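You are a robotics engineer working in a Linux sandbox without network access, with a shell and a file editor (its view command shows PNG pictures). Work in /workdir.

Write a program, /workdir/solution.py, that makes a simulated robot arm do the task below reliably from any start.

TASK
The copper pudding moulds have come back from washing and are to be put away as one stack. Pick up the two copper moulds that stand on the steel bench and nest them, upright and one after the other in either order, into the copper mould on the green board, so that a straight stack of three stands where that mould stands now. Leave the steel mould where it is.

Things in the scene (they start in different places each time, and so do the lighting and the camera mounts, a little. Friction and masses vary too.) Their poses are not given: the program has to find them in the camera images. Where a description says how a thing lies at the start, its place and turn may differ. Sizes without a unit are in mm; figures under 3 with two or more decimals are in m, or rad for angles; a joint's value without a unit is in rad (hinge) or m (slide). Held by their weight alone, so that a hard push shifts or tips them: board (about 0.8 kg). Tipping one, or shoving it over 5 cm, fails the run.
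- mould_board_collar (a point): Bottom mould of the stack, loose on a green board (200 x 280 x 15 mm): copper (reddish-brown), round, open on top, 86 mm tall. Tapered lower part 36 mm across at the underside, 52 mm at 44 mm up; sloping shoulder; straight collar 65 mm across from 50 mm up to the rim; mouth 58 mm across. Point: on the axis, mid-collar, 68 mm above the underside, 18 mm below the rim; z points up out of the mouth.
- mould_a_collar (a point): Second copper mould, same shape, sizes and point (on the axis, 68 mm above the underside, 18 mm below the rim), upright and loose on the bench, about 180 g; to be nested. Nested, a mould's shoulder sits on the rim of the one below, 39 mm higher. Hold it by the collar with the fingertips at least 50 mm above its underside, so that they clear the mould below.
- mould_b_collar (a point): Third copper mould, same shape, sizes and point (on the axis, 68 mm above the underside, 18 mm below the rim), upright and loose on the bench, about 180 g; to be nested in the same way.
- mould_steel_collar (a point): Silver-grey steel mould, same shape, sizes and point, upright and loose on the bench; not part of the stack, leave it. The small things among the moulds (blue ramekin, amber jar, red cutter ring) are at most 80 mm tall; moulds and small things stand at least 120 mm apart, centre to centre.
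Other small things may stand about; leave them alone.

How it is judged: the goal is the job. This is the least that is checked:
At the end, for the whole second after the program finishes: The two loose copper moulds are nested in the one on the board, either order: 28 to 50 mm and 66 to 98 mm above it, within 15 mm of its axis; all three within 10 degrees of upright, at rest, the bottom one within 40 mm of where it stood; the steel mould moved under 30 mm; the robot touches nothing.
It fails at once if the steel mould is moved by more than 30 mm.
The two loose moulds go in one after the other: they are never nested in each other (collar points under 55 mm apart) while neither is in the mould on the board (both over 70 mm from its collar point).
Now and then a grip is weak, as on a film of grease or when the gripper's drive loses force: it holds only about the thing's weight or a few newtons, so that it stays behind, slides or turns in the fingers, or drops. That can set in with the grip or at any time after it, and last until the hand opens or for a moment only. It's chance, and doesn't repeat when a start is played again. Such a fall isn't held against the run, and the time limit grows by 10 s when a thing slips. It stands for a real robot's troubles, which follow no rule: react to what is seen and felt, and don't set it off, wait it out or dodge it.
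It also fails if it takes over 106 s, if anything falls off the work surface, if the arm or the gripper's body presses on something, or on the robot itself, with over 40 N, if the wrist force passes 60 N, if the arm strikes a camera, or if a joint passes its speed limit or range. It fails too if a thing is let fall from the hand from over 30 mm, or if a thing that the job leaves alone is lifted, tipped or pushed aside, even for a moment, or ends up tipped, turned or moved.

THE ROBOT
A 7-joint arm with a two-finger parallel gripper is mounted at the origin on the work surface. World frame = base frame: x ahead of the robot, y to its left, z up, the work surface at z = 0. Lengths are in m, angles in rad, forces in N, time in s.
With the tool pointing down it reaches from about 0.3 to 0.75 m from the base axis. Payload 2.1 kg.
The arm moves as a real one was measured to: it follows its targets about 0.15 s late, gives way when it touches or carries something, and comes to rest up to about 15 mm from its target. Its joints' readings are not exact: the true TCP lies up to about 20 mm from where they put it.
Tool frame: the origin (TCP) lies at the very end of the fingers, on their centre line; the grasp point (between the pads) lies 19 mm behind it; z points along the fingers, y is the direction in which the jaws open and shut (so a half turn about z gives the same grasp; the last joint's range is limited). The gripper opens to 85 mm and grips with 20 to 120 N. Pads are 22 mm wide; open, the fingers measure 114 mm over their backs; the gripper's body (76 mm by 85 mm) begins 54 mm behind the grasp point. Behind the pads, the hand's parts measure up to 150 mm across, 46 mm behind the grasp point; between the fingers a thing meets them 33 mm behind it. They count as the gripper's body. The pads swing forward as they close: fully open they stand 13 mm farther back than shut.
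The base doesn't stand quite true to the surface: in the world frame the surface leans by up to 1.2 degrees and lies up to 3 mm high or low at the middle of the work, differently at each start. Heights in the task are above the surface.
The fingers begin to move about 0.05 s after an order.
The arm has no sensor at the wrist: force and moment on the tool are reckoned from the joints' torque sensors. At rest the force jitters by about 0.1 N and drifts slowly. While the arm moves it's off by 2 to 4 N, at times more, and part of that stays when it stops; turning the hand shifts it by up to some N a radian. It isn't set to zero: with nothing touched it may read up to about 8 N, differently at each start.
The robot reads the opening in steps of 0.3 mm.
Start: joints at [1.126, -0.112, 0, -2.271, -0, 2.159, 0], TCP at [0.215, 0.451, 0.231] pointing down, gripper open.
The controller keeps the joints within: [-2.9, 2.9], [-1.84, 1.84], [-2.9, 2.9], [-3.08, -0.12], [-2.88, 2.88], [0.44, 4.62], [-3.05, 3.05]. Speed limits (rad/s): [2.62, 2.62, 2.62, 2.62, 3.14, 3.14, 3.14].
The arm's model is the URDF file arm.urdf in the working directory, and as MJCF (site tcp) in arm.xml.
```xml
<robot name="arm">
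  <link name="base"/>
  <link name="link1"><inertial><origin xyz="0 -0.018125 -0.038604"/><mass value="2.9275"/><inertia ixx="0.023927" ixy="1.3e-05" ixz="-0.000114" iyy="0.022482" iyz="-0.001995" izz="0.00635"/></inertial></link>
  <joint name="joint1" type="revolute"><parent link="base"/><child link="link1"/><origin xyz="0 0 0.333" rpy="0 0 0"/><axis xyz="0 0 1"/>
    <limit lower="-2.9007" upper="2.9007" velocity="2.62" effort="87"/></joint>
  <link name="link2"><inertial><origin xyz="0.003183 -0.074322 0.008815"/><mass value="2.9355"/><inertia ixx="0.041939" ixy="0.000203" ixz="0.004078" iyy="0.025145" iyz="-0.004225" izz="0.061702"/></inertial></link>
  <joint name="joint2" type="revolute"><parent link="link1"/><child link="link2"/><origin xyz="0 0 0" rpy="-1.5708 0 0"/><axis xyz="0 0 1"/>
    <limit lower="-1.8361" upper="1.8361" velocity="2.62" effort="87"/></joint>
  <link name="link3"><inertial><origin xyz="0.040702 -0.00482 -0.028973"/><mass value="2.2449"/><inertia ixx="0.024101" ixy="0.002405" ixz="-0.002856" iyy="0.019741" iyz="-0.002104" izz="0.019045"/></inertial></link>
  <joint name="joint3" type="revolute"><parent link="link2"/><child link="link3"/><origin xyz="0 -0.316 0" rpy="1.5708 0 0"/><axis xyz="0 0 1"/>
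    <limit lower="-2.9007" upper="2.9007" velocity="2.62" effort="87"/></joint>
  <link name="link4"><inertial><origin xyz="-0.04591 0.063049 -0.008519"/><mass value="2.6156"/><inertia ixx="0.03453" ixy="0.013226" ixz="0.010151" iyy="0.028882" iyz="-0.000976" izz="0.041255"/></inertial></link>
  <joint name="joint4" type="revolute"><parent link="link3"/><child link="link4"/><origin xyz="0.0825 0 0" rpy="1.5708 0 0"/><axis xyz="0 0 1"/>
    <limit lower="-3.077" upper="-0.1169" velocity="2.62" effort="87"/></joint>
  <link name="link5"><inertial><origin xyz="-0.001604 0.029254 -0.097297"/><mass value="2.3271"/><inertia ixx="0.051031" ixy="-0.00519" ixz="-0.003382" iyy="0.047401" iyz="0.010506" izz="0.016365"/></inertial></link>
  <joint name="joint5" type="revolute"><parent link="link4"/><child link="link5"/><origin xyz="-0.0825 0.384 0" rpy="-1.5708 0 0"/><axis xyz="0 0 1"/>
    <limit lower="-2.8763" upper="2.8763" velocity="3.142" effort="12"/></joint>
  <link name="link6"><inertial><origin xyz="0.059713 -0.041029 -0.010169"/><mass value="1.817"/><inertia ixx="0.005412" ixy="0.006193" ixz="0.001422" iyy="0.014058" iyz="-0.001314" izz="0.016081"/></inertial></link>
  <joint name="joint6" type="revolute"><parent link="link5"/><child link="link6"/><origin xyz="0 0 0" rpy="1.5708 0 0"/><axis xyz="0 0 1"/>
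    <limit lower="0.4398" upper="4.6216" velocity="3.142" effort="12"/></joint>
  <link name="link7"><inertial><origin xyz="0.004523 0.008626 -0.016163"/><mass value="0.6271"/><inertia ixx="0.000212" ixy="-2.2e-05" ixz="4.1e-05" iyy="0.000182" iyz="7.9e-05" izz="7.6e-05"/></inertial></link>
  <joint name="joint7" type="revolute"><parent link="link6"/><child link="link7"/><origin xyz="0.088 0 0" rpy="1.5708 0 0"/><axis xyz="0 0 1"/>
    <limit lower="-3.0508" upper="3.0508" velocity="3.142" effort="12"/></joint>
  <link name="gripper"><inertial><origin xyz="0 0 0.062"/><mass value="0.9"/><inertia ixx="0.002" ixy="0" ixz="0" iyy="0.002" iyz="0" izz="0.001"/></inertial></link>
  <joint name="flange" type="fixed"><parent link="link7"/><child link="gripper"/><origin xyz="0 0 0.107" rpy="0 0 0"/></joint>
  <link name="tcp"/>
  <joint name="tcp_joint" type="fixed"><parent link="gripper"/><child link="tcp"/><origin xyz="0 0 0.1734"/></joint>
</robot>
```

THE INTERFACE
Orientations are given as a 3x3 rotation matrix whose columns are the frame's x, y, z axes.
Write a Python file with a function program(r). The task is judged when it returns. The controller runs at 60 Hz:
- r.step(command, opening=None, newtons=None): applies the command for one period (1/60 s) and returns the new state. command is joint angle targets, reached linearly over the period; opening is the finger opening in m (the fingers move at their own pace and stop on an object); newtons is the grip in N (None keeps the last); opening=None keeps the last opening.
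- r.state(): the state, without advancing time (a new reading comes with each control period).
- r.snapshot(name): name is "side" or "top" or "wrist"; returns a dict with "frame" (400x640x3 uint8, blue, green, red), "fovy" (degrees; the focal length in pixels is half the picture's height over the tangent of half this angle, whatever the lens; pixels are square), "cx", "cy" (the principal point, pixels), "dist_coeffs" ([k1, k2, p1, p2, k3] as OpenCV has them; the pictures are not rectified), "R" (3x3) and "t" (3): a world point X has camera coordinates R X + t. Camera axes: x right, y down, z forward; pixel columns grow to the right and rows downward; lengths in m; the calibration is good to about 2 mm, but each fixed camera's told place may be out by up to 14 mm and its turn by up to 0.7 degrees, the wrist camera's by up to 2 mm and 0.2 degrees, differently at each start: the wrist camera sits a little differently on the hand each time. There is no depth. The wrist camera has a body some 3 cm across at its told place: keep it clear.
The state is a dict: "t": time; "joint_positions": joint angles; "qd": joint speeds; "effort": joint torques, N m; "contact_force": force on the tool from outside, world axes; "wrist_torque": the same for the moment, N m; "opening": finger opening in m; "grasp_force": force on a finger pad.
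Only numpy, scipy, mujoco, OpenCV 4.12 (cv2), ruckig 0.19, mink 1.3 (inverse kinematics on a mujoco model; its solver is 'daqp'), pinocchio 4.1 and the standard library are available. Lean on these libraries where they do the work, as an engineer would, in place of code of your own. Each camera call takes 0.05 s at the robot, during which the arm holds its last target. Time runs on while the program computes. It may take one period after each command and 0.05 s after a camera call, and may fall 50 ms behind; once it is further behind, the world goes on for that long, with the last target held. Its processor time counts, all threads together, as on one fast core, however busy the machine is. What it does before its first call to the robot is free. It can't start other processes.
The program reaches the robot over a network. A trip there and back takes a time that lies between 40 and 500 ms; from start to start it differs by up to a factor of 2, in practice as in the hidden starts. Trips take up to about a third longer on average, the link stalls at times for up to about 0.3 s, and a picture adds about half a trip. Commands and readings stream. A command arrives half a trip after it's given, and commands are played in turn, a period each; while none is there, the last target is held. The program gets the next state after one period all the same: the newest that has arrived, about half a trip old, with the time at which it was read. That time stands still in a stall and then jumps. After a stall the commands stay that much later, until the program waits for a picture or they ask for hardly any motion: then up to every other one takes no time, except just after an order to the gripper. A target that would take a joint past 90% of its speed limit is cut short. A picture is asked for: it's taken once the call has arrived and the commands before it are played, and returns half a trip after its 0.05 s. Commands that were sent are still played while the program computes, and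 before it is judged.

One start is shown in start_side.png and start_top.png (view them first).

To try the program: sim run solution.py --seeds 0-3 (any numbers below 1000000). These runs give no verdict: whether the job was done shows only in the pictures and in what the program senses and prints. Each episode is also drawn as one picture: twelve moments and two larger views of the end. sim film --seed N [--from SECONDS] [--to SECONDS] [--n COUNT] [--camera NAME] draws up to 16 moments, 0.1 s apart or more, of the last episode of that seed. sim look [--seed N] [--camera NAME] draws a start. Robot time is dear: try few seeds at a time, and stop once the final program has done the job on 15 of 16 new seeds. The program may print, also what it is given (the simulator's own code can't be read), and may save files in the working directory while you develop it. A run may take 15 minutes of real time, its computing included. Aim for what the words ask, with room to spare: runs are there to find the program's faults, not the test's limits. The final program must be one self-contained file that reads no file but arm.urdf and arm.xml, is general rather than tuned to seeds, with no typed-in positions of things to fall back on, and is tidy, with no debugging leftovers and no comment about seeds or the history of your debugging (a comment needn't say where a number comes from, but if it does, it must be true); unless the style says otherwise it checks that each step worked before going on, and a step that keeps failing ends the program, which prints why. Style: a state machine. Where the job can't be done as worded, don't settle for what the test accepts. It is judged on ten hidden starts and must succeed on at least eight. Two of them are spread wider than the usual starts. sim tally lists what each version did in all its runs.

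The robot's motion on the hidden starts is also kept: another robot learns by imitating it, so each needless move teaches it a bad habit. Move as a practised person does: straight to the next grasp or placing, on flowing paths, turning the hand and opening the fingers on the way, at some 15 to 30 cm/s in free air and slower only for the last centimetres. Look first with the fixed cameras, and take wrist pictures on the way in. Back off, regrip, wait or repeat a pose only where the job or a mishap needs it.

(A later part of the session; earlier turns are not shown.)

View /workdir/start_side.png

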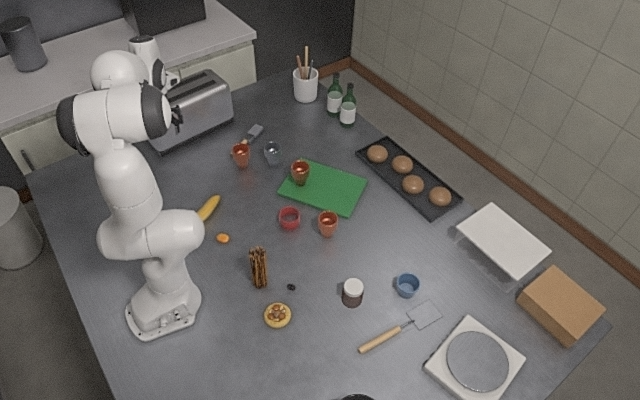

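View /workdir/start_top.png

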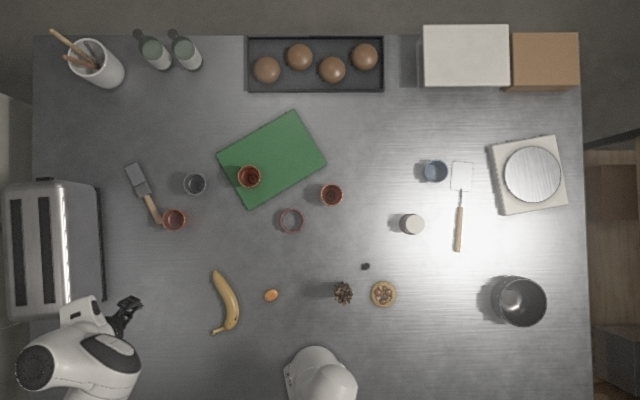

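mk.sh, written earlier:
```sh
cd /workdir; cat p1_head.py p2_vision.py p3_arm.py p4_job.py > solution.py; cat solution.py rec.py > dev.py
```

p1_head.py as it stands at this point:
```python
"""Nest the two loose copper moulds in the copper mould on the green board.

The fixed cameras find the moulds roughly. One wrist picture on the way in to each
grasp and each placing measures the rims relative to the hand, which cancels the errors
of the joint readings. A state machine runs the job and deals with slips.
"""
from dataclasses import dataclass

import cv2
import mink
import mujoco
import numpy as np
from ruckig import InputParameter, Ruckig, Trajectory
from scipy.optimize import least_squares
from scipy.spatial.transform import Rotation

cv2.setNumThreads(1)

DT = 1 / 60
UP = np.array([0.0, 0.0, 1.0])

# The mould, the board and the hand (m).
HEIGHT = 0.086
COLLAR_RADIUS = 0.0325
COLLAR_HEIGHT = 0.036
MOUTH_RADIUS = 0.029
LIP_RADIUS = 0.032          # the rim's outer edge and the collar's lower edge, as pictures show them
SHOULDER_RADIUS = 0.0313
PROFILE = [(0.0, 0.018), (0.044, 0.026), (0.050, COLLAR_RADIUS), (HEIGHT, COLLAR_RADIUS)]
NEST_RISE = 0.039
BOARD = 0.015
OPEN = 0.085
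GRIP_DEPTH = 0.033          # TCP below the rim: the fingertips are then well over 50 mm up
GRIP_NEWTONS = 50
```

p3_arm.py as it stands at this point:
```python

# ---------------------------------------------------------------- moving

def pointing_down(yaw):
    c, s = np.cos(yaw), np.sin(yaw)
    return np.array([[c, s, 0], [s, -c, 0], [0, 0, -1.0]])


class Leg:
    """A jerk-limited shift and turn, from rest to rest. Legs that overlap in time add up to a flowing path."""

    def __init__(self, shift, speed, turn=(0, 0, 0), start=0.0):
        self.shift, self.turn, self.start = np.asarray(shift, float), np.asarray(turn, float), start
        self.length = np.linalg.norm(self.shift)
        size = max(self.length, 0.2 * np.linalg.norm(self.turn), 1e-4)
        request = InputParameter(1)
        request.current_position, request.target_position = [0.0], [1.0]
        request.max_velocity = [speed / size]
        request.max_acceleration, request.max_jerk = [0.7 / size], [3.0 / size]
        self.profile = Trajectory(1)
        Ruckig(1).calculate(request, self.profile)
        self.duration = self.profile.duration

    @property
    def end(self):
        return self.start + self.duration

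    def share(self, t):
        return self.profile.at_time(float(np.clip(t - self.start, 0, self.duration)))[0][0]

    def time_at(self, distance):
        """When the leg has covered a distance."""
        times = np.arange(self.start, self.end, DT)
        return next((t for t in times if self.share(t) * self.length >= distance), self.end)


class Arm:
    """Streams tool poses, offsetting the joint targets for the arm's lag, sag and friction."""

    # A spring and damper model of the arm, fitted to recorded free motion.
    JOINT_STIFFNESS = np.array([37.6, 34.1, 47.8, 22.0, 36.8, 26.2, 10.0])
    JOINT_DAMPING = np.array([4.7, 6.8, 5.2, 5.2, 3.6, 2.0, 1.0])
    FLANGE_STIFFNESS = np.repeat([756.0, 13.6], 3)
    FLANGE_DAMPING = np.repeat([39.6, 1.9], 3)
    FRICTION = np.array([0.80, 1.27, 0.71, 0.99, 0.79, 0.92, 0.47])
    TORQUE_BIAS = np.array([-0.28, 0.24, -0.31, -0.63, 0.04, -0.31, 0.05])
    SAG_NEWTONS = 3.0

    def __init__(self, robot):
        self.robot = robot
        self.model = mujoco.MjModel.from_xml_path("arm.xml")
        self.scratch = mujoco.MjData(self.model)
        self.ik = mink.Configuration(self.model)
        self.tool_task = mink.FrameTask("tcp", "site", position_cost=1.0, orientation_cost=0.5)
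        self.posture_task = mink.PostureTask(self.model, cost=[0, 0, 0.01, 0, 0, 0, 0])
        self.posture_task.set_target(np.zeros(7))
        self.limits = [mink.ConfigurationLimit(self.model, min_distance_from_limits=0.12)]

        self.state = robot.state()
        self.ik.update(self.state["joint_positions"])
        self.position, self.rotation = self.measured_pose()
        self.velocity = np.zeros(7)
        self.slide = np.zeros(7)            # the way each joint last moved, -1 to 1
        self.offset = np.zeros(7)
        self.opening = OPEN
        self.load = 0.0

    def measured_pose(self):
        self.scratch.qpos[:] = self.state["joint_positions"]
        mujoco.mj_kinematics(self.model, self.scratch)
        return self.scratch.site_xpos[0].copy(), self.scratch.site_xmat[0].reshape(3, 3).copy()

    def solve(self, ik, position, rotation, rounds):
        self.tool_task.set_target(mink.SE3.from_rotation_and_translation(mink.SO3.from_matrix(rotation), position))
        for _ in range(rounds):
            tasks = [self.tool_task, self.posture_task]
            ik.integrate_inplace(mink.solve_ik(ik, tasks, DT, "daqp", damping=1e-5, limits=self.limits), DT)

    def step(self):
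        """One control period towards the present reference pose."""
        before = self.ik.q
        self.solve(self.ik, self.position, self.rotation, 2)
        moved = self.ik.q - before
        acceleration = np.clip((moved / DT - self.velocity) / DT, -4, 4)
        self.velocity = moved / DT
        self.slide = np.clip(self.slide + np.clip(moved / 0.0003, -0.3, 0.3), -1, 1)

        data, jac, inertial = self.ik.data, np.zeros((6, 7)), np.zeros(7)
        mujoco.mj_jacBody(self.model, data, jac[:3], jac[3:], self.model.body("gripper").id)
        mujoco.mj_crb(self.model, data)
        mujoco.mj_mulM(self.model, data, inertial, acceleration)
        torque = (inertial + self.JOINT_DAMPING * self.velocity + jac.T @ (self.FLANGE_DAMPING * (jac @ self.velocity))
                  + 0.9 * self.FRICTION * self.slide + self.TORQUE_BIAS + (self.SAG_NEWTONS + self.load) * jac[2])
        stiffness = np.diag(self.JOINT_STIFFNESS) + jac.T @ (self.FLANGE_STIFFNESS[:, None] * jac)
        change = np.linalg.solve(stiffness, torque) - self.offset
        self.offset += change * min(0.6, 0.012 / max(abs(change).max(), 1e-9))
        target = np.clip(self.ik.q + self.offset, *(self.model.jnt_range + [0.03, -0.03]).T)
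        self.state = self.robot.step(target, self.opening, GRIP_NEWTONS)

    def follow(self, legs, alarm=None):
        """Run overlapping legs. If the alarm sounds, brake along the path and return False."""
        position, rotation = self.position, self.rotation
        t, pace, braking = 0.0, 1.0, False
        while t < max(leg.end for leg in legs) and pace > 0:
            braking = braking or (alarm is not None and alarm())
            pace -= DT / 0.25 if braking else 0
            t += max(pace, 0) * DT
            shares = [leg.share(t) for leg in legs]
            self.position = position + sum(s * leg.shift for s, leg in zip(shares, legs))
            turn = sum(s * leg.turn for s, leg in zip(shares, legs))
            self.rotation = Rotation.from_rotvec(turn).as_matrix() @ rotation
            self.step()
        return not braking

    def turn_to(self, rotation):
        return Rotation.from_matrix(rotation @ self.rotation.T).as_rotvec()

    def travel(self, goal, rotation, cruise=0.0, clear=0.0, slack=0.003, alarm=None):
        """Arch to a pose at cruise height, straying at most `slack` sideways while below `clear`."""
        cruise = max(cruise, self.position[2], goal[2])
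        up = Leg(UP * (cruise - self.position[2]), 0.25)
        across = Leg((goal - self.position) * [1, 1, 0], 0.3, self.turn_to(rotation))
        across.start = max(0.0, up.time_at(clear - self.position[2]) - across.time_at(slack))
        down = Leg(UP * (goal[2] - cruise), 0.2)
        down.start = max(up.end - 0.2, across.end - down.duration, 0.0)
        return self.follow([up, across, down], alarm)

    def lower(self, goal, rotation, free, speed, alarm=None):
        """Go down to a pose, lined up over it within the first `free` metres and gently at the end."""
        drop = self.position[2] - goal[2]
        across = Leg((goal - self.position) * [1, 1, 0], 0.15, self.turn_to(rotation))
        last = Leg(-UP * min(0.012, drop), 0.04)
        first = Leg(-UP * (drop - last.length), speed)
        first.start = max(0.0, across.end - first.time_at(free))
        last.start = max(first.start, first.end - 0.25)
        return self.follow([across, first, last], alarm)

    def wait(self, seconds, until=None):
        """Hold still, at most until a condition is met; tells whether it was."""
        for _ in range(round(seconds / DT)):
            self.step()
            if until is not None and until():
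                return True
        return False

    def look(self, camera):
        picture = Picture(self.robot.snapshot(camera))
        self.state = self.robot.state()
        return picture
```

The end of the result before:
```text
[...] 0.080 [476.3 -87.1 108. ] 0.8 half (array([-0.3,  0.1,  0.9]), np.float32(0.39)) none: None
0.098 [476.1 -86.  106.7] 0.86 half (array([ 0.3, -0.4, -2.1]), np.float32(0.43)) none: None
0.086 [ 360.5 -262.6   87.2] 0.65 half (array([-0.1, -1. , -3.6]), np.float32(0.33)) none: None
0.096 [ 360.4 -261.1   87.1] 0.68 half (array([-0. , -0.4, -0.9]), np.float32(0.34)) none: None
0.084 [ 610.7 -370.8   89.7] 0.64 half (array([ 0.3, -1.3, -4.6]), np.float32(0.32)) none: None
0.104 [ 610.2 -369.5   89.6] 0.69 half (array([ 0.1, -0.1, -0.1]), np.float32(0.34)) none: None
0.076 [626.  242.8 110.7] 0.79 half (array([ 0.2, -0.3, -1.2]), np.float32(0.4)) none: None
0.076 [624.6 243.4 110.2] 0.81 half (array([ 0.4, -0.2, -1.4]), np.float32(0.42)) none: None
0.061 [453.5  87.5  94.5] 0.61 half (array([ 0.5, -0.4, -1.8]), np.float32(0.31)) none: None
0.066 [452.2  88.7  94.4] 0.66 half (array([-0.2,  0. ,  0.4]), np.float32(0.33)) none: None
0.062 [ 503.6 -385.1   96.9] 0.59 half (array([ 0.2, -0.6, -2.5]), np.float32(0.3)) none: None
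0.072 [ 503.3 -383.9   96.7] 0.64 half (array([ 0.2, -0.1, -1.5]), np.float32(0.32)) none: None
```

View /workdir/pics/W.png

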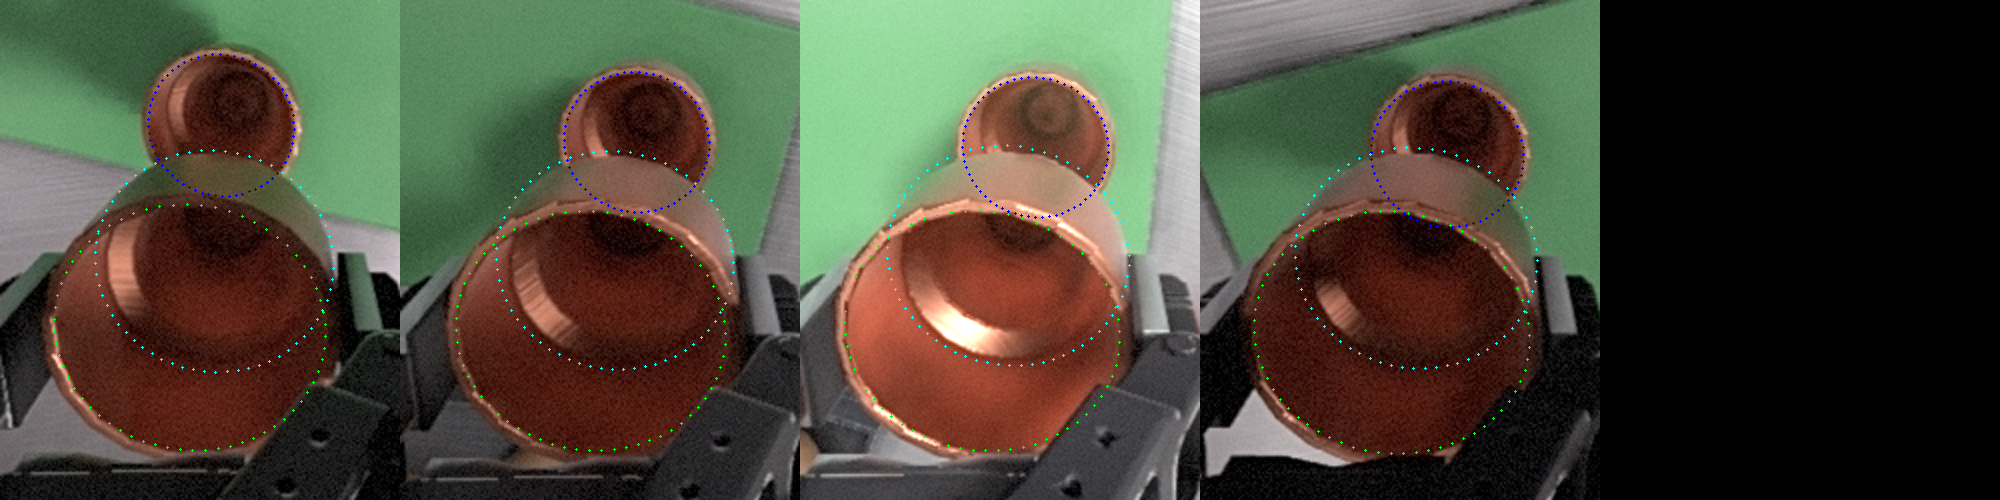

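```bash
cd /workdir; sed -i 's/^MOUTH_RADIUS = .*/MOUTH_RADIUS = 0.0291/; s/^LIP_RADIUS = 0.032  /LIP_RADIUS = 0.0325 /' p1_head.py
cat > p4_job.py <<'E'

# ---------------------------------------------------------------- the job

class State(Enum):
    SURVEY = "survey"
    APPROACH = "approach"
    GRASP = "grasp"
    REGRIP = "regrip"
    CARRY = "carry"
    PUT_BACK = "put_back"
    NEST = "nest"
    RELEASE = "release"
    INSPECT = "inspect"
    SLIPPED = "slipped"
    STAND_UP = "stand_up"
    DONE = "done"


class GiveUp(Exception):
    pass


def apart(a, b):
    """Level distance between two points."""
    return np.linalg.norm((a - b)[:2])


def azimuth(point):
    return np.arctan2(point[1], point[0])


class Job:
    """Each state is a method that acts, checks the outcome and returns the next state."""

    TRIES = 4               # failures of one kind, per mould
    VIEW_HEIGHT = 0.06      # of the TCP above a rim, for a wrist picture
    AIM_GAP = 0.04          # between the carried mould and the stack, for a wrist picture

    def __init__(self, robot):
        self.arm = Arm(robot)
        self.home = self.arm.position, self.arm.rotation
        self.loose = []             # rims of the moulds to fetch, as the fixed cameras put them
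        self.base = None            # rim of the mould on the board, likewise
        self.shift = np.zeros(3)    # from there to where the wrist camera puts things
        self.top = None             # top rim of the stack, once the wrist camera has seen it
        self.rim = None             # rim of the mould in work, where it stands or last stood
        self.nested = 0
        self.failures = Counter()

    def run(self):
        state = State.SURVEY
        while state is not State.DONE:
            self.dbg(state.value)
            state = getattr(self, state.value)()

    def dbg(self, *a):
        arm = self.arm; p, R = arm.measured_pose(); np.set_printoptions(precision=1, suppress=True, linewidth=170)
        print('%.1f' % arm.state['t'], *a, '| err', (p - arm.position) * 1e3, 'open %.1f' % (arm.state['opening'] * 1e3), 'gf %.0f' % arm.state['grasp_force'], 'fz %.1f' % arm.state['contact_force'][2])

    def failed(self, reason):
        print(f"{self.arm.state['t']:.1f} s: {reason}")
        self.failures[reason] += 1
        if self.failures[reason] >= self.TRIES:
            raise GiveUp(f"{reason}, {self.TRIES} times")

    # What is known and felt.

    @property
    def stack(self):
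        return self.base + self.shift if self.top is None else self.top

    def hand_empty(self):
        return self.arm.state["opening"] < 0.056

    def grip_weak(self):
        return self.arm.state["grasp_force"] < 0.4 * GRIP_NEWTONS

    def bump_alarm(self):
        """An alarm for an upward push on the hand, counted from the present reading."""
        at_rest = self.arm.state["contact_force"][2]
        return lambda: self.arm.state["contact_force"][2] - at_rest > 15

    def hand_for(self, rim):
        """The hand pointing down with its wrist at rest, or turned to keep its knuckles off the stack."""
        yaw = azimuth(rim)
        if 0.06 < apart(rim, self.stack) < 0.15:
            off_line = (azimuth(self.stack - rim) - yaw + np.pi / 2) % np.pi - np.pi / 2
            yaw += off_line - np.clip(off_line, -0.6, 0.6)
        return pointing_down(yaw)

    def fly_over(self, rim, rotation):
        """Take the empty hand to where it sees a rim from above, keeping clear of the stack."""
        clear = max(self.stack[2], rim[2])
        self.arm.travel(rim + UP * self.VIEW_HEIGHT, rotation, cruise=clear + 0.035, clear=clear)

    def count_in(self, rim):
        """Count the mould in work as nested, if this top rim shows that it is."""
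        if rim is None or abs(rim.centre[2] - self.stack[2] - NEST_RISE) > 0.013:
            return False
        if apart(rim.centre, self.stack) > (0.04 if self.top is None else 0.015):
            return False
        self.dbg('seated', (rim.centre - self.stack) * 1e3, round(rim.quality, 2))
        self.top = rim.centre
        self.nested += 1
        self.loose = self.loose[1:]
        self.failures.clear()
        return True

    def next_mould(self):
        if self.nested == 2:
            return State.DONE
        return State.APPROACH if self.loose else State.SURVEY

    # The states.

    def survey(self):
        """Find the moulds with the fixed cameras, with the arm out of their way."""
        arm = self.arm
        if apart(arm.position, self.home[0]) > 0.01:
            arm.travel(*self.home, clear=self.stack[2] + 0.02)
        top, side = arm.look("top"), arm.look("side")
        found = find_copper(top, side)
        if self.base is None:
            board = find_board(top)
            inside = [] if board is None else [cv2.pointPolygonTest(board, tuple(p[:2]), True) for p in found[:4]]
            if not inside or max(inside) < -0.01:
                self.failed("no copper mould seen on a green board")
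                return State.SURVEY
            point = found[np.argmax(inside)]
            self.base = np.append(top.at_height(point, point[2] + BOARD)[:2], BOARD + HEIGHT)
        self.loose = [np.append(p[:2], HEIGHT) for p in found if apart(p, self.base) > 0.05][:2 - self.nested]
        if not self.loose:
            self.failed("no loose copper mould seen")
            return State.SURVEY
        self.loose.sort(key=lambda p: apart(p, arm.position) - apart(p, self.base))
        self.rim = None
        return State.APPROACH

    def approach(self):
        """Fly over the next mould and measure its rim."""
        guess = self.loose[0] + self.shift
        self.fly_over(guess, self.hand_for(guess))
        rim = RimFinder(self.arm.look("wrist")).standing(guess, 0.06, 0.035)
        if rim is None or rim.quality < 0.4:
            self.failed("no upright mould where one was expected")
            return State.STAND_UP
        self.dbg('rim', rim.centre * 1e3, (rim.centre - guess) * 1e3, round(rim.quality, 2))
        if self.rim is None or self.top is not None:
            self.shift = rim.centre - self.loose[0]
        self.rim = rim.centre
        return State.GRASP

    def grasp(self):
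        """Go down around the collar and close."""
        arm = self.arm
        free = max(arm.position[2] - self.rim[2] - 0.005, 0)
        if not arm.lower(self.rim - UP * GRIP_DEPTH, arm.rotation, free, 0.18, self.bump_alarm()):
            self.failed("the fingers met something on the way down")
            return State.APPROACH
        arm.opening = 0.0
        arm.wait(1.8, until=lambda: self.hand_empty() or not self.grip_weak())
        if self.hand_empty() or self.grip_weak() or arm.state["opening"] > 0.072:
            self.failed("no firm grip on the collar")
            return State.REGRIP
        arm.load = MOULD_NEWTONS
        return State.CARRY

    def regrip(self):
        """Let go of the standing mould and measure it again from where the hand is."""
        self.arm.let_go()
        rim = RimFinder(self.arm.look("wrist")).standing(self.rim, 0.02, 0.015)
        if rim is None or apart(rim.centre, self.arm.position) > 0.012:
            return State.APPROACH
        self.rim = rim.centre
        return State.GRASP

    def carry(self):
        """Lift the mould and take it to just above the stack, where the camera sees past it."""
        arm = self.arm
        rotation = pointing_down(azimuth(self.stack))
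        hang = HEIGHT - GRIP_DEPTH
        goal = self.stack + UP * (hang + self.AIM_GAP) + rotation[:, 0] * 0.015
        obstacle = self.stack[2] if apart(self.rim, self.stack) < 0.2 else self.rim[2]

        def alarm():
            lifting = apart(arm.measured_pose()[0], self.rim) < 0.015 and apart(self.rim, self.stack) > 0.05
            return self.hand_empty() or (lifting and self.grip_weak())

        if arm.travel(goal, rotation, clear=obstacle + hang + 0.01, slack=0.02, alarm=alarm):
            return State.NEST
        self.failed("the grip gave way")
        arm.wait(0.4, until=self.hand_empty)
        if self.hand_empty():
            return State.SLIPPED
        return State.PUT_BACK if self.grip_weak() else State.CARRY

    def put_back(self):
        """Set a weakly held mould down where it came from."""
        arm = self.arm
        free = max(arm.position[2] - self.rim[2] - 0.06, 0.005)
        if arm.lower(self.rim - UP * GRIP_DEPTH, arm.rotation, free, 0.12, self.hand_empty):
            return State.REGRIP
        return State.SLIPPED

    def nest(self):
        """Measure the mould in the hand and the stack in one picture, and lower the one into the other."""
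        arm = self.arm
        finder = RimFinder(arm.look("wrist"))
        if self.hand_empty():
            return State.SLIPPED
        position, rotation = arm.measured_pose()
        held = finder.held(position, rotation)
        if held is None:
            self.failed("the mould in the hand could not be measured")
            return State.NEST
        finder.hide(held)
        target = finder.standing(self.stack, 0.045, 0.03)
        self.dbg('held', rotation.T @ (held.centre - position) * 1e3, np.degrees(rotation.T @ held.axis)[0].round(1), round(held.quality, 2), target and ('target', target.centre * 1e3, (target.centre - self.stack) * 1e3, round(target.quality, 2)))
        if target is None or target.quality < 0.3:
            self.failed("the stack is not seen well enough")
            arm.travel(arm.position + arm.rotation[:, 0] * 0.02, arm.rotation)
            return State.NEST
        self.top = target.centre

        # Turn the hand only for a tilt beyond what the picture can resolve.
        lean = np.cross(held.axis, UP)
        upright = Rotation.from_rotvec(lean if np.linalg.norm(lean) > 0.09 else np.zeros(3)).as_matrix()
        shoulder = upright @ (held.centre - NEST_RISE * held.axis - position)
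        goal = self.top - shoulder - UP * 0.003
        gap = held.centre[2] - HEIGHT - self.top[2]
        bump = self.bump_alarm()
        arm.lower(goal, upright @ arm.rotation, max(gap - 0.005, 0), 0.12, lambda: bump() or self.hand_empty())
        if self.hand_empty():
            return State.SLIPPED
        if arm.position[2] - goal[2] > 0.005 or (bump() and arm.measured_pose()[0][2] - goal[2] > 0.02):
            self.failed("the mould did not go in")
            self.rim = self.top
            return State.CARRY
        return State.RELEASE

    def release(self):
        """Open, and see that the mould sits where it should."""
        arm = self.arm
        arm.let_go()
        if self.nested == 1:
            return State.INSPECT
        rim = RimFinder(arm.look("wrist")).standing(self.stack + UP * NEST_RISE, 0.02, 0.02)
        return self.next_mould() if self.count_in(rim) else State.INSPECT

    def inspect(self):
        """Withdraw upwards and see from the top rim's height what became of the mould."""
        arm = self.arm
        expected = self.stack + UP * NEST_RISE
        over = np.append(arm.position[:2], expected[2]) if apart(arm.position, expected) < 0.02 else expected
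        self.fly_over(over, arm.rotation)
        if arm.opening < OPEN:
            arm.let_go()
        rim = RimFinder(arm.look("wrist")).standing(expected, 0.045, 0.055)
        if self.count_in(rim):
            return self.next_mould()
        if rim is None:
            self.failed("the stack is not to be seen")
            return State.INSPECT
        self.failed("the mould is not nested")
        if rim.centre[2] > expected[2]:
            self.rim = rim.centre
            return State.GRASP
        self.top = rim.centre
        return State.SURVEY

    def slipped(self):
        """The hand is empty: look for the mould where it is likeliest to be."""
        arm = self.arm
        arm.load = 0.0
        position = arm.measured_pose()[0]
        print(f"{arm.state['t']:.1f} s: the mould slipped out of the hand")
        if apart(position, self.stack) < 0.05:
            return State.INSPECT
        if position[2] < self.rim[2] + 0.02:
            self.fly_over(self.rim, arm.rotation)
        arm.opening = OPEN
        return State.APPROACH

    def stand_up(self):
        return State.SURVEY


def program(r):
    try:
        Job(r).run()
        print("The three copper moulds are stacked.")
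    except GiveUp as reason:
        print(f"Giving up: {reason}.")
E
python - <<'E'
s=open('p1_head.py').read()
s=s.replace("from dataclasses import dataclass\n","from collections import Counter\nfrom dataclasses import dataclass\nfrom enum import Enum\n").replace("GRIP_NEWTONS = 50\n","GRIP_NEWTONS = 50\nMOULD_NEWTONS = 1.8\n")
open('p1_head.py','w').write(s)
s=open('p3_arm.py').read()
s=s.replace('''    def look(self''','''    def let_go(self):
        self.opening, self.load = OPEN, 0.0
        if not self.wait(2.0, until=lambda: self.state["opening"] > 0.072):
            raise GiveUp("the hand does not open")

    def look(self''')
open('p3_arm.py','w').write(s)
E
mv data/r_* old/; sh mk.sh; sim run dev.py --seeds 0-7
```

```text
seed 0: ran (21.11 s, 0.08 s of it while the program computed)
  peaks (forces smoothed over 0.04 s; joint_speed as a share of its limit): {'wrist_N': 9.25, 'joint_speed': 0.28}
  printed:
    log /workdir/data/r_15704669812.pkl
    0.0 survey | err [0. 0. 0.] open 85.4 gf 0 fz -4.1
    0.7 approach | err [ 0. -0. -0.] open 85.4 gf 0 fz -4.1
    3.0 rim [593.2 356.4 101.4] [ 5.6 -6.6 15.4] 0.67 | err [0.2 0.3 0.1] open 84.9 gf 0 fz -4.2
    3.0 grasp | err [0.2 0.3 0.1] open 84.9 gf 0 fz -4.2
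    4.6 carry | err [-0.3 -0.6 -0.4] open 63.6 gf 27 fz 30.8
    6.4 nest | err [-1.4 11.7 -0.3] open 62.8 gf 58 fz -6.1
    6.8 held [ -0.2   0.8 -30.4] -1.1 0.68 ('target', array([613.4, 123.3, 113.5]), array([-0.3, -3.8, -2.9]), np.float32(0.53)) | err [ 0.2  0.1 -0.1] open 62.8 gf 58 fz -6.3
    8.2 release | err [-0.2 -0.   8.3] open 62.8 gf 58 fz -3.8
    9.0 seated [-3.4  2.8 38.9] 0.77 | err [-0.6 -0.1 -0. ] open 84.9 gf 0 fz -3.0
    9.0 approach | err [-0.6 -0.1 -0. ] open 84.9 gf 0 fz -3.0
    11.8 rim [ 509.  -315.5   92.5] [-3.  -6.7 -8.9] 0.67 | err [ 0.2 -0.9 -0.4] open 84.9 gf 0 fz -4.0
    11.8 grasp | err [ 0.2 -0.9 -0.4] open 84.9 gf 0 fz -4.0
    13.5 carry | err [-1.1 -0.7 -0.5] open 64.7 gf 37 fz 38.4
    16.1 nest | err [ -2.8 -12.7   0.5] open 64.2 gf 56 fz -6.3
    16.5 held [ -1.5   0.2 -31.9] -1.1 0.69 ('target', array([613.5, 122.6, 153.8]), array([ 3.5, -3.5,  1.4]), np.float32(0.47)) | err [0.5 0.1 0.2] open 64.2 gf 56 fz -5.7
    17.8 release | err [-0.2 -0.5  7.8] open 64.2 gf 56 fz -3.9
    18.2 inspect | err [-0.  -0.4  1.1] open 73.4 gf 0 fz -2.6
    19.6 seated [-1.  -0.7 39.5] 0.8 | err [ 0.3 -0.3 -0. ] open 84.9 gf 0 fz -6.5
    The three copper moulds are stacked.
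seed 1: ran (23.71 s, 0.09 s of it while the program computed)
  peaks (forces smoothed over 0.04 s; joint_speed as a share of its limit): {'wrist_N': 9.83, 'joint_speed': 0.43}
  printed:
    log /workdir/data/r_15704669610.pkl
    0.0 survey | err [0. 0. 0.] open 85.4 gf 0 fz -1.1
    0.8 approach | err [-0. -0.  0.] open 85.4 gf 0 fz -1.1
    3.3 rim [453.4  88.1  92.9] [ 21.4 -21.1   6.9] 0.64 | err [ 1.   0.3 -1. ] open 84.9 gf 0 fz -0.2
    3.3 grasp | err [ 1.   0.3 -1. ] open 84.9 gf 0 fz -0.2
    5.2 carry | err [-0.5 -0.7 -0.6] open 62.8 gf 44 fz 40.5
    7.0 nest | err [-23.8 -21.8   1.3] open 62.5 gf 59 fz -3.2
    7.5 held [ -1.1   2.4 -31.9] -0.0 0.68 ('target', array([627.7, 240.6, 108.3]), array([ 3.2, -3. ,  0.4]), np.float32(0.47)) | err [1.  0.2 0.3] open 62.5 gf 59 fz -2.0
    8.9 release | err [-0.4 -0.1  9.8] open 62.5 gf 58 fz -0.5
    9.8 seated [-3.6  2.7 38.6] 0.78 | err [-0.7 -0.3 -0. ] open 84.9 gf 0 fz 1.1
    9.8 approach | err [-0.7 -0.3 -0. ] open 84.9 gf 0 fz 1.1
    13.4 rim [ 503.4 -385.8   94.7] [-10.7 -14.    1.8] 0.66 | err [ 0.1 -1.  -0.3] open 84.9 gf 0 fz 0.1
    13.4 grasp | err [ 0.1 -1.  -0.3] open 84.9 gf 0 fz 0.1
    15.2 carry | err [-0.7 -0.8  0.1] open 63.1 gf 54 fz 5.5
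    18.3 nest | err [ -4.7 -24.4   0.7] open 63.1 gf 58 fz -2.4
    18.9 held [ -1.7   2.1 -31.9] 0.6 0.69 ('target', array([628.3, 240.2, 146.7]), array([ 4.1, -3. , -0.2]), np.float32(0.43)) | err [0.6 0.2 0.2] open 63.1 gf 58 fz -3.3
    20.2 release | err [-0.5 -0.4  9.1] open 63.1 gf 58 fz -0.7
    20.6 inspect | err [-0.2 -0.3  2.4] open 73.4 gf 0 fz 0.8
    22.2 seated [-0.1 -0.1 39.5] 0.77 | err [ 0.6  0.1 -0.1] open 84.9 gf 0 fz -3.3
    The three copper moulds are stacked.
seed 2: ran (21.56 s, 0.18 s of it while the program computed)
  peaks (forces smoothed over 0.04 s; joint_speed as a share of its limit): {'wrist_N': 9.39, 'joint_speed': 0.4}
  printed:
    log /workdir/data/r_15704700132.pkl
    0.0 survey | err [0. 0. 0.] open 85.4 gf 0 fz -3.8
    0.6 approach | err [ 0. -0.  0.] open 85.4 gf 0 fz -3.9
    4.1 rim [ 360.9 -262.3   85.5] [ -1.2 -13.7  -0.5] 0.66 | err [ 0.1 -1.1 -0.9] open 84.9 gf 0 fz -2.2
    4.1 grasp | err [ 0.1 -1.1 -0.9] open 84.9 gf 0 fz -2.2
    5.8 carry | err [-0.8 -0.8 -0.4] open 62.5 gf 58 fz -2.5
    7.6 nest | err [-5.7 -9.7 -0.4] open 62.5 gf 58 fz -4.7
    8.0 held [ -0.5   0.2 -32.2] -0.6 0.67 ('target', array([477.1, -88.7, 105.9]), array([2.9, 1.4, 5.4]), np.float32(0.5)) | err [ 1.  -0.1  0. ] open 62.5 gf 58 fz -6.1
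    9.3 release | err [-0.  -0.6  8.2] open 62.5 gf 58 fz -4.1
    10.2 seated [-1.5  2.7 38.2] 0.8 | err [-0.7 -0.1 -0.4] open 84.9 gf 0 fz -3.1
    10.2 approach | err [-0.7 -0.1 -0.4] open 84.9 gf 0 fz -3.1
    12.6 rim [ 610.6 -370.8   87.4] [-2.3 -3.   1.9] 0.67 | err [ 1.1 -1.2 -0.4] open 84.9 gf 0 fz -3.8
    12.6 grasp | err [ 1.1 -1.2 -0.4] open 84.9 gf 0 fz -3.8
    14.3 carry | err [-0.9 -0.4 -0.3] open 65.0 gf 47 fz 31.4
    16.4 nest | err [ 4.1 -9.9  0.5] open 64.7 gf 56 fz -5.7
    16.7 held [ -1.    0.2 -32.2] 0.0 0.68 ('target', array([476.7, -89.7, 147.9]), array([ 1.2, -3.7,  3.8]), np.float32(0.45)) | err [-0.7 -0.3  0.5] open 64.7 gf 56 fz -5.2
    18.1 release | err [ 0.2 -0.2  7.7] open 64.7 gf 56 fz -3.1
    18.5 inspect | err [-0.3 -0.1  0.2] open 72.6 gf 0 fz -1.8
    20.1 seated [-0.4 -1.3 37.5] 0.77 | err [ 0.2 -0.2  1.3] open 84.9 gf 0 fz -6.3
    The three copper moulds are stacked.
seed 3: ran (21.22 s, 0.13 s of it while the program computed)
  peaks (forces smoothed over 0.04 s; joint_speed as a share of its limit): {'wrist_N': 11.34, 'joint_speed': 0.27}
  printed:
    log /workdir/data/r_15704669610.pkl
    0.0 survey | err [0. 0. 0.] open 85.4 gf 0 fz 1.5
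    0.7 approach | err [0. 0. 0.] open 85.4 gf 0 fz 1.6
    2.8 rim [535.5 403.6  95. ] [14.2  6.   9. ] 0.71 | err [ 0.2  0.6 -0. ] open 84.9 gf 0 fz 0.3
    2.8 grasp | err [ 0.2  0.6 -0. ] open 84.9 gf 0 fz 0.3
    4.6 carry | err [-0.   0.3  1. ] open 64.7 gf 56 fz 1.0
    7.2 nest | err [-1.4 15.4  0.5] open 64.7 gf 56 fz -1.7
    7.6 held [  0.   1. -30.] -2.3 0.61 ('target', array([574.8, -82.9, 108.6]), array([-7.3, -8.2, -1.4]), np.float32(0.59)) | err [0.6 0.1 0.3] open 64.7 gf 56 fz -1.9
    9.1 release | err [-0.2 -0.4 10.1] open 64.7 gf 56 fz -0.1
    9.9 seated [-1.5  3.2 36.4] 0.67 | err [-0.6 -0.3  0.1] open 84.9 gf 0 fz 1.5
    9.9 approach | err [-0.6 -0.3  0.1] open 84.9 gf 0 fz 1.5
    12.3 rim [526.2 215.1  93.9] [-1.7 -2.1 -1.1] 0.69 | err [ 0.8 -0.  -0.5] open 84.9 gf 0 fz 0.4
    12.3 grasp | err [ 0.8 -0.  -0.5] open 84.9 gf 0 fz 0.4
    14.0 carry | err [-0.7  0.1 -0.5] open 63.6 gf 42 fz 49.9
    16.1 nest | err [-1.8 12.2  0.3] open 63.1 gf 57 fz -3.3
    16.5 held [ -0.5   0.4 -30.4] -2.3 0.61 ('target', array([573.5, -83.4, 147.2]), array([ 0.3, -3.7,  2.1]), np.float32(0.52)) | err [0.6 0.2 0.5] open 63.1 gf 57 fz -0.2
    17.9 release | err [-0.2 -0.1  8.9] open 63.1 gf 57 fz 0.3
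    18.3 inspect | err [-0.  -0.2  1.7] open 72.3 gf 0 fz 2.4
    19.7 seated [-2.4 -0.1 41.1] 0.75 | err [ 0.1 -0.2  0.1] open 84.9 gf 0 fz -2.1
    The three copper moulds are stacked.
seed 4: ran (21.09 s, 0.41 s of it while the program computed)
  peaks (forces smoothed over 0.04 s; joint_speed as a share of its limit): {'wrist_N': 10.96, 'joint_speed': 0.39}
  printed:
    log /workdir/data/r_15755539623.pkl
    0.0 survey | err [0. 0. 0.] open 85.4 gf 0 fz -1.0
    0.8 approach | err [-0. -0. -0.] open 85.4 gf 0 fz -1.0
    2.9 rim [506.5 404.4  94.1] [17.5 -4.6  8.1] 0.6 | err [ 0.1  0.7 -0.2] open 84.9 gf 0 fz 0.6
    2.9 grasp | err [ 0.1  0.7 -0.2] open 84.9 gf 0 fz 0.6
    4.9 carry | err [-0.4 -0.6  0.1] open 64.7 gf 43 fz 44.6
    7.1 nest | err [-18.8  48.    0.9] open 64.4 gf 56 fz -2.5
    7.7 held [  1.    1.6 -25.5] 0.6 0.55 ('target', array([622.8,  59.4, 108.9]), array([  0.2, -10.1,  -0.2]), np.float32(0.49)) | err [ 0.3 -0.   0.1] open 64.4 gf 56 fz -4.1
    9.2 release | err [-0.3 -0.5  9.6] open 64.4 gf 56 fz 0.3
    10.1 seated [-2.4  2.6 38.7] 0.66 | err [-0.5 -0.5 -0.2] open 84.9 gf 0 fz 0.9
    10.1 approach | err [-0.5 -0.5 -0.2] open 84.9 gf 0 fz 0.9
    12.1 rim [471.1  80.2  93.1] [ 0.7 -6.2 -1.1] 0.61 | err [-0.9 -0.7 -0.2] open 84.9 gf 0 fz -0.2
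    12.1 grasp | err [-0.9 -0.7 -0.2] open 84.9 gf 0 fz -0.2
    13.9 carry | err [-0.3 -0.7 -0.6] open 65.0 gf 46 fz 35.6
    15.8 nest | err [-20.9   2.5  -0.3] open 64.7 gf 56 fz -3.0
    16.2 held [  0.8   1.9 -25.9] 0.6 0.53 ('target', array([623.1,  59. , 148.2]), array([ 2.7, -2.9,  0.6]), np.float32(0.44)) | err [ 0.9 -0.   0.3] open 64.7 gf 56 fz -3.9
    17.6 release | err [-0.4 -0.2 10.3] open 64.7 gf 56 fz -1.0
    18.1 inspect | err [-0.5 -0.2 -0.2] open 75.1 gf 0 fz 0.6
    19.6 seated [-0.5  1.3 38.7] 0.71 | err [ 0.2 -0.1  0. ] open 84.9 gf 0 fz -2.0
    The three copper moulds are stacked.
seed 5: ran (21.99 s, 0.47 s of it while the program computed)
  peaks (forces smoothed over 0.04 s; joint_speed as a share of its limit): {'wrist_N': 9.48, 'joint_speed': 0.39}
  printed:
    log /workdir/data/r_15760515344.pkl
    0.0 survey | err [0. 0. 0.] open 85.4 gf 0 fz -0.8
    0.6 approach | err [0. 0. 0.] open 85.4 gf 0 fz -0.8
    4.5 rim [ 464.1 -358.2   86.5] [  4.1 -15.5   0.5] 0.62 | err [-0.2 -0.7  0.1] open 84.9 gf 0 fz 1.2
    4.5 grasp | err [-0.2 -0.7  0.1] open 84.9 gf 0 fz 1.2
    6.2 carry | err [-1.  -0.5 -0.4] open 65.0 gf 46 fz 38.0
    8.4 nest | err [ -4.4 -10.6  -0.3] open 64.4 gf 56 fz -2.9
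    8.8 held [ -0.2   1.  -28.9] 0.6 0.61 ('target', array([592.8, -52.5, 106.8]), array([3.4, 4.8, 5.3]), np.float32(0.51)) | err [ 0.4  0.  -0.2] open 64.4 gf 56 fz -2.2
    10.2 release | err [-0.4  0.1  7. ] open 64.4 gf 56 fz -1.1
    11.0 seated [-2.   2.3 37.1] 0.73 | err [-0.5  0.1 -0.2] open 84.9 gf 0 fz 0.6
    11.0 approach | err [-0.5  0.1 -0.2] open 84.9 gf 0 fz 0.6
    13.1 rim [ 552.  -186.9   86.9] [4.2 5.  0.5] 0.67 | err [-0.4 -0.1 -1.4] open 84.9 gf 0 fz -0.1
    13.1 grasp | err [-0.4 -0.1 -1.4] open 84.9 gf 0 fz -0.1
    14.8 carry | err [-0.7  0.3 -0.5] open 63.6 gf 29 fz 33.9
    16.8 nest | err [ -5.7 -15.4  -0.5] open 63.1 gf 58 fz -1.3
    17.3 held [ -2.2   1.1 -30. ] 1.1 0.61 ('target', array([592.4, -53.1, 149.5]), array([ 1.6, -3. ,  5.6]), np.float32(0.46)) | err [ 0.2 -0.  -0. ] open 63.1 gf 58 fz -2.8
    18.7 release | err [-0.3 -0.2  7.2] open 63.1 gf 58 fz -0.2
    19.1 inspect | err [-0.4 -0.2 -0.5] open 74.5 gf 0 fz 1.7
    20.4 seated [ 0.3 -0.8 34.1] 0.76 | err [ 0.1 -0.2  0. ] open 84.9 gf 0 fz -1.8
    The three copper moulds are stacked.
seed 6: ran (21.11 s, 0.47 s of it while the program computed)
  peaks (forces smoothed over 0.04 s; joint_speed as a share of its limit): {'wrist_N': 11.16, 'joint_speed': 0.57}
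  printed:
    log /workdir/data/r_15761918057.pkl
    0.0 survey | err [0. 0. 0.] open 85.4 gf 0 fz 0.3
    0.5 approach | err [-0. -0. -0.] open 85.4 gf 0 fz 0.3
    2.7 rim [500.6 318.9  98.5] [17.  -0.2 12.5] 0.63 | err [ 0.3  0.6 -0.3] open 84.9 gf 0 fz 1.1
    2.7 grasp | err [ 0.3  0.6 -0.3] open 84.9 gf 0 fz 1.1
    4.4 carry | err [-0.1 -0.2  0.1] open 64.2 gf 53 fz 10.4
    6.9 nest | err [-3.9  6.4  0.7] open 64.2 gf 56 fz -1.2
    7.3 held [ -1.5  -0.4 -31.9] -0.6 0.65 ('target', array([726.4, -66.5, 110.2]), array([-12.5,  -9.7,  -3.3]), np.float32(0.58)) | err [ 0.9 -0.4  0.2] open 64.2 gf 56 fz -0.4
    8.9 release | err [-0.9 -0.8  6.3] open 64.2 gf 56 fz 1.5
    9.5 seated [-1.9  3.3 38.5] 0.7 | err [-0.9 -0.8 -0.3] open 84.9 gf 0 fz 1.4
    9.5 approach | err [-0.9 -0.8 -0.3] open 84.9 gf 0 fz 1.4
    11.9 rim [435.8 -41.9  95.3] [-4.6 -3.2 -3.2] 0.64 | err [-1.5 -0.5 -0.3] open 84.9 gf 0 fz 2.4
    11.9 grasp | err [-1.5 -0.5 -0.3] open 84.9 gf 0 fz 2.4
    13.7 carry | err [-0.4 -0.2 -0.6] open 65.0 gf 45 fz 42.7
    15.7 nest | err [-43.7   2.7   1.7] open 64.7 gf 56 fz -2.3
    16.3 held [ -1.5  -0.1 -33.4] -0.0 0.66 ('target', array([726.2, -67.1, 148.7]), array([ 1.7, -3.9, -0. ]), np.float32(0.46)) | err [ 1.4 -0.6  1.4] open 64.7 gf 56 fz -0.5
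    17.7 release | err [-1.4 -0.5 12. ] open 64.7 gf 56 fz -0.1
    18.1 inspect | err [-0.2 -0.6  3. ] open 72.6 gf 0 fz 2.1
    19.6 seated [-0.1 -0.8 39.7] 0.66 | err [ 0.5 -0.6 -0.1] open 84.9 gf 0 fz -0.7
    The three copper moulds are stacked.
seed 7: ran (22.17 s, 0.42 s of it while the program computed)
  peaks (forces smoothed over 0.04 s; joint_speed as a share of its limit): {'wrist_N': 9.53, 'joint_speed': 0.27}
  printed:
    log /workdir/data/r_15762299194.pkl
    0.0 survey | err [0. 0. 0.] open 85.4 gf 0 fz 0.1
    0.7 approach | err [0. 0. 0.] open 85.4 gf 0 fz 0.2
    3.3 rim [630.5 282.3 101.1] [14.8 -6.2 15.1] 0.73 | err [0.4 0.2 0.1] open 84.9 gf 0 fz 0.1
    3.3 grasp | err [0.4 0.2 0.1] open 84.9 gf 0 fz 0.1
    5.1 carry | err [-0.3 -0.5 -0.3] open 63.9 gf 46 fz 35.3
    7.3 nest | err [ 1.4 16.3 -0.6] open 63.6 gf 57 fz -2.4
    7.7 held [ -0.9   0.7 -31.9] -1.1 0.7 ('target', array([584.4, -69.2, 109.4]), array([-5.7, -4.5, -6.8]), np.float32(0.55)) | err [-0.  -0.1 -0.5] open 63.6 gf 57 fz -0.9
    9.2 release | err [-0.4 -0.3  9.1] open 63.6 gf 57 fz 0.3
    10.1 seated [-3.2  3.8 40.1] 0.71 | err [-0.8 -0.3 -0.6] open 84.9 gf 0 fz 2.5
    10.1 approach | err [-0.8 -0.3 -0.6] open 84.9 gf 0 fz 2.5
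    12.9 rim [ 481.  -413.    88.3] [-15.3  -8.6 -12.9] 0.64 | err [ 0.1 -0.8 -0.3] open 84.9 gf 0 fz 1.0
    12.9 grasp | err [ 0.1 -0.8 -0.3] open 84.9 gf 0 fz 1.0
    14.7 carry | err [-1.  -0.6 -0.3] open 63.9 gf 49 fz 20.6
    16.9 nest | err [ -8.  -24.4   0.6] open 63.9 gf 57 fz -2.3
    17.4 held [ -1.5   0.4 -32.6] 0.0 0.74 ('target', array([583.5, -70. , 148.3]), array([ 2.2, -4.7, -1.2]), np.float32(0.46)) | err [ 0.3 -0.4 -0.3] open 63.9 gf 57 fz -1.5
    18.8 release | err [-0.8 -0.2  8. ] open 63.9 gf 56 fz 0.3
    19.2 inspect | err [-0.3 -0.3  3.4] open 74.0 gf 0 fz 0.6
    20.7 seated [-1.1 -0.3 41.5] 0.83 | err [ 0.2 -0.4 -0.3] open 84.9 gf 0 fz -0.5
    The three copper moulds are stacked.
seed 0 drawn, picture: /workdir/pics/film_29_0.png
seed 1 drawn, picture: /workdir/pics/film_29_1.png
seed 2 drawn, picture: /workdir/pics/film_29_2.png
seed 3 drawn, picture: /workdir/pics/film_29_3.png
seed 4 drawn, picture: /workdir/pics/film_29_4.png
seed 5 drawn, picture: /workdir/pics/film_29_5.png
seed 6 drawn, picture: /workdir/pics/film_29_6.png
seed 7 drawn, picture: /workdir/pics/film_29_7.png
8 run
```

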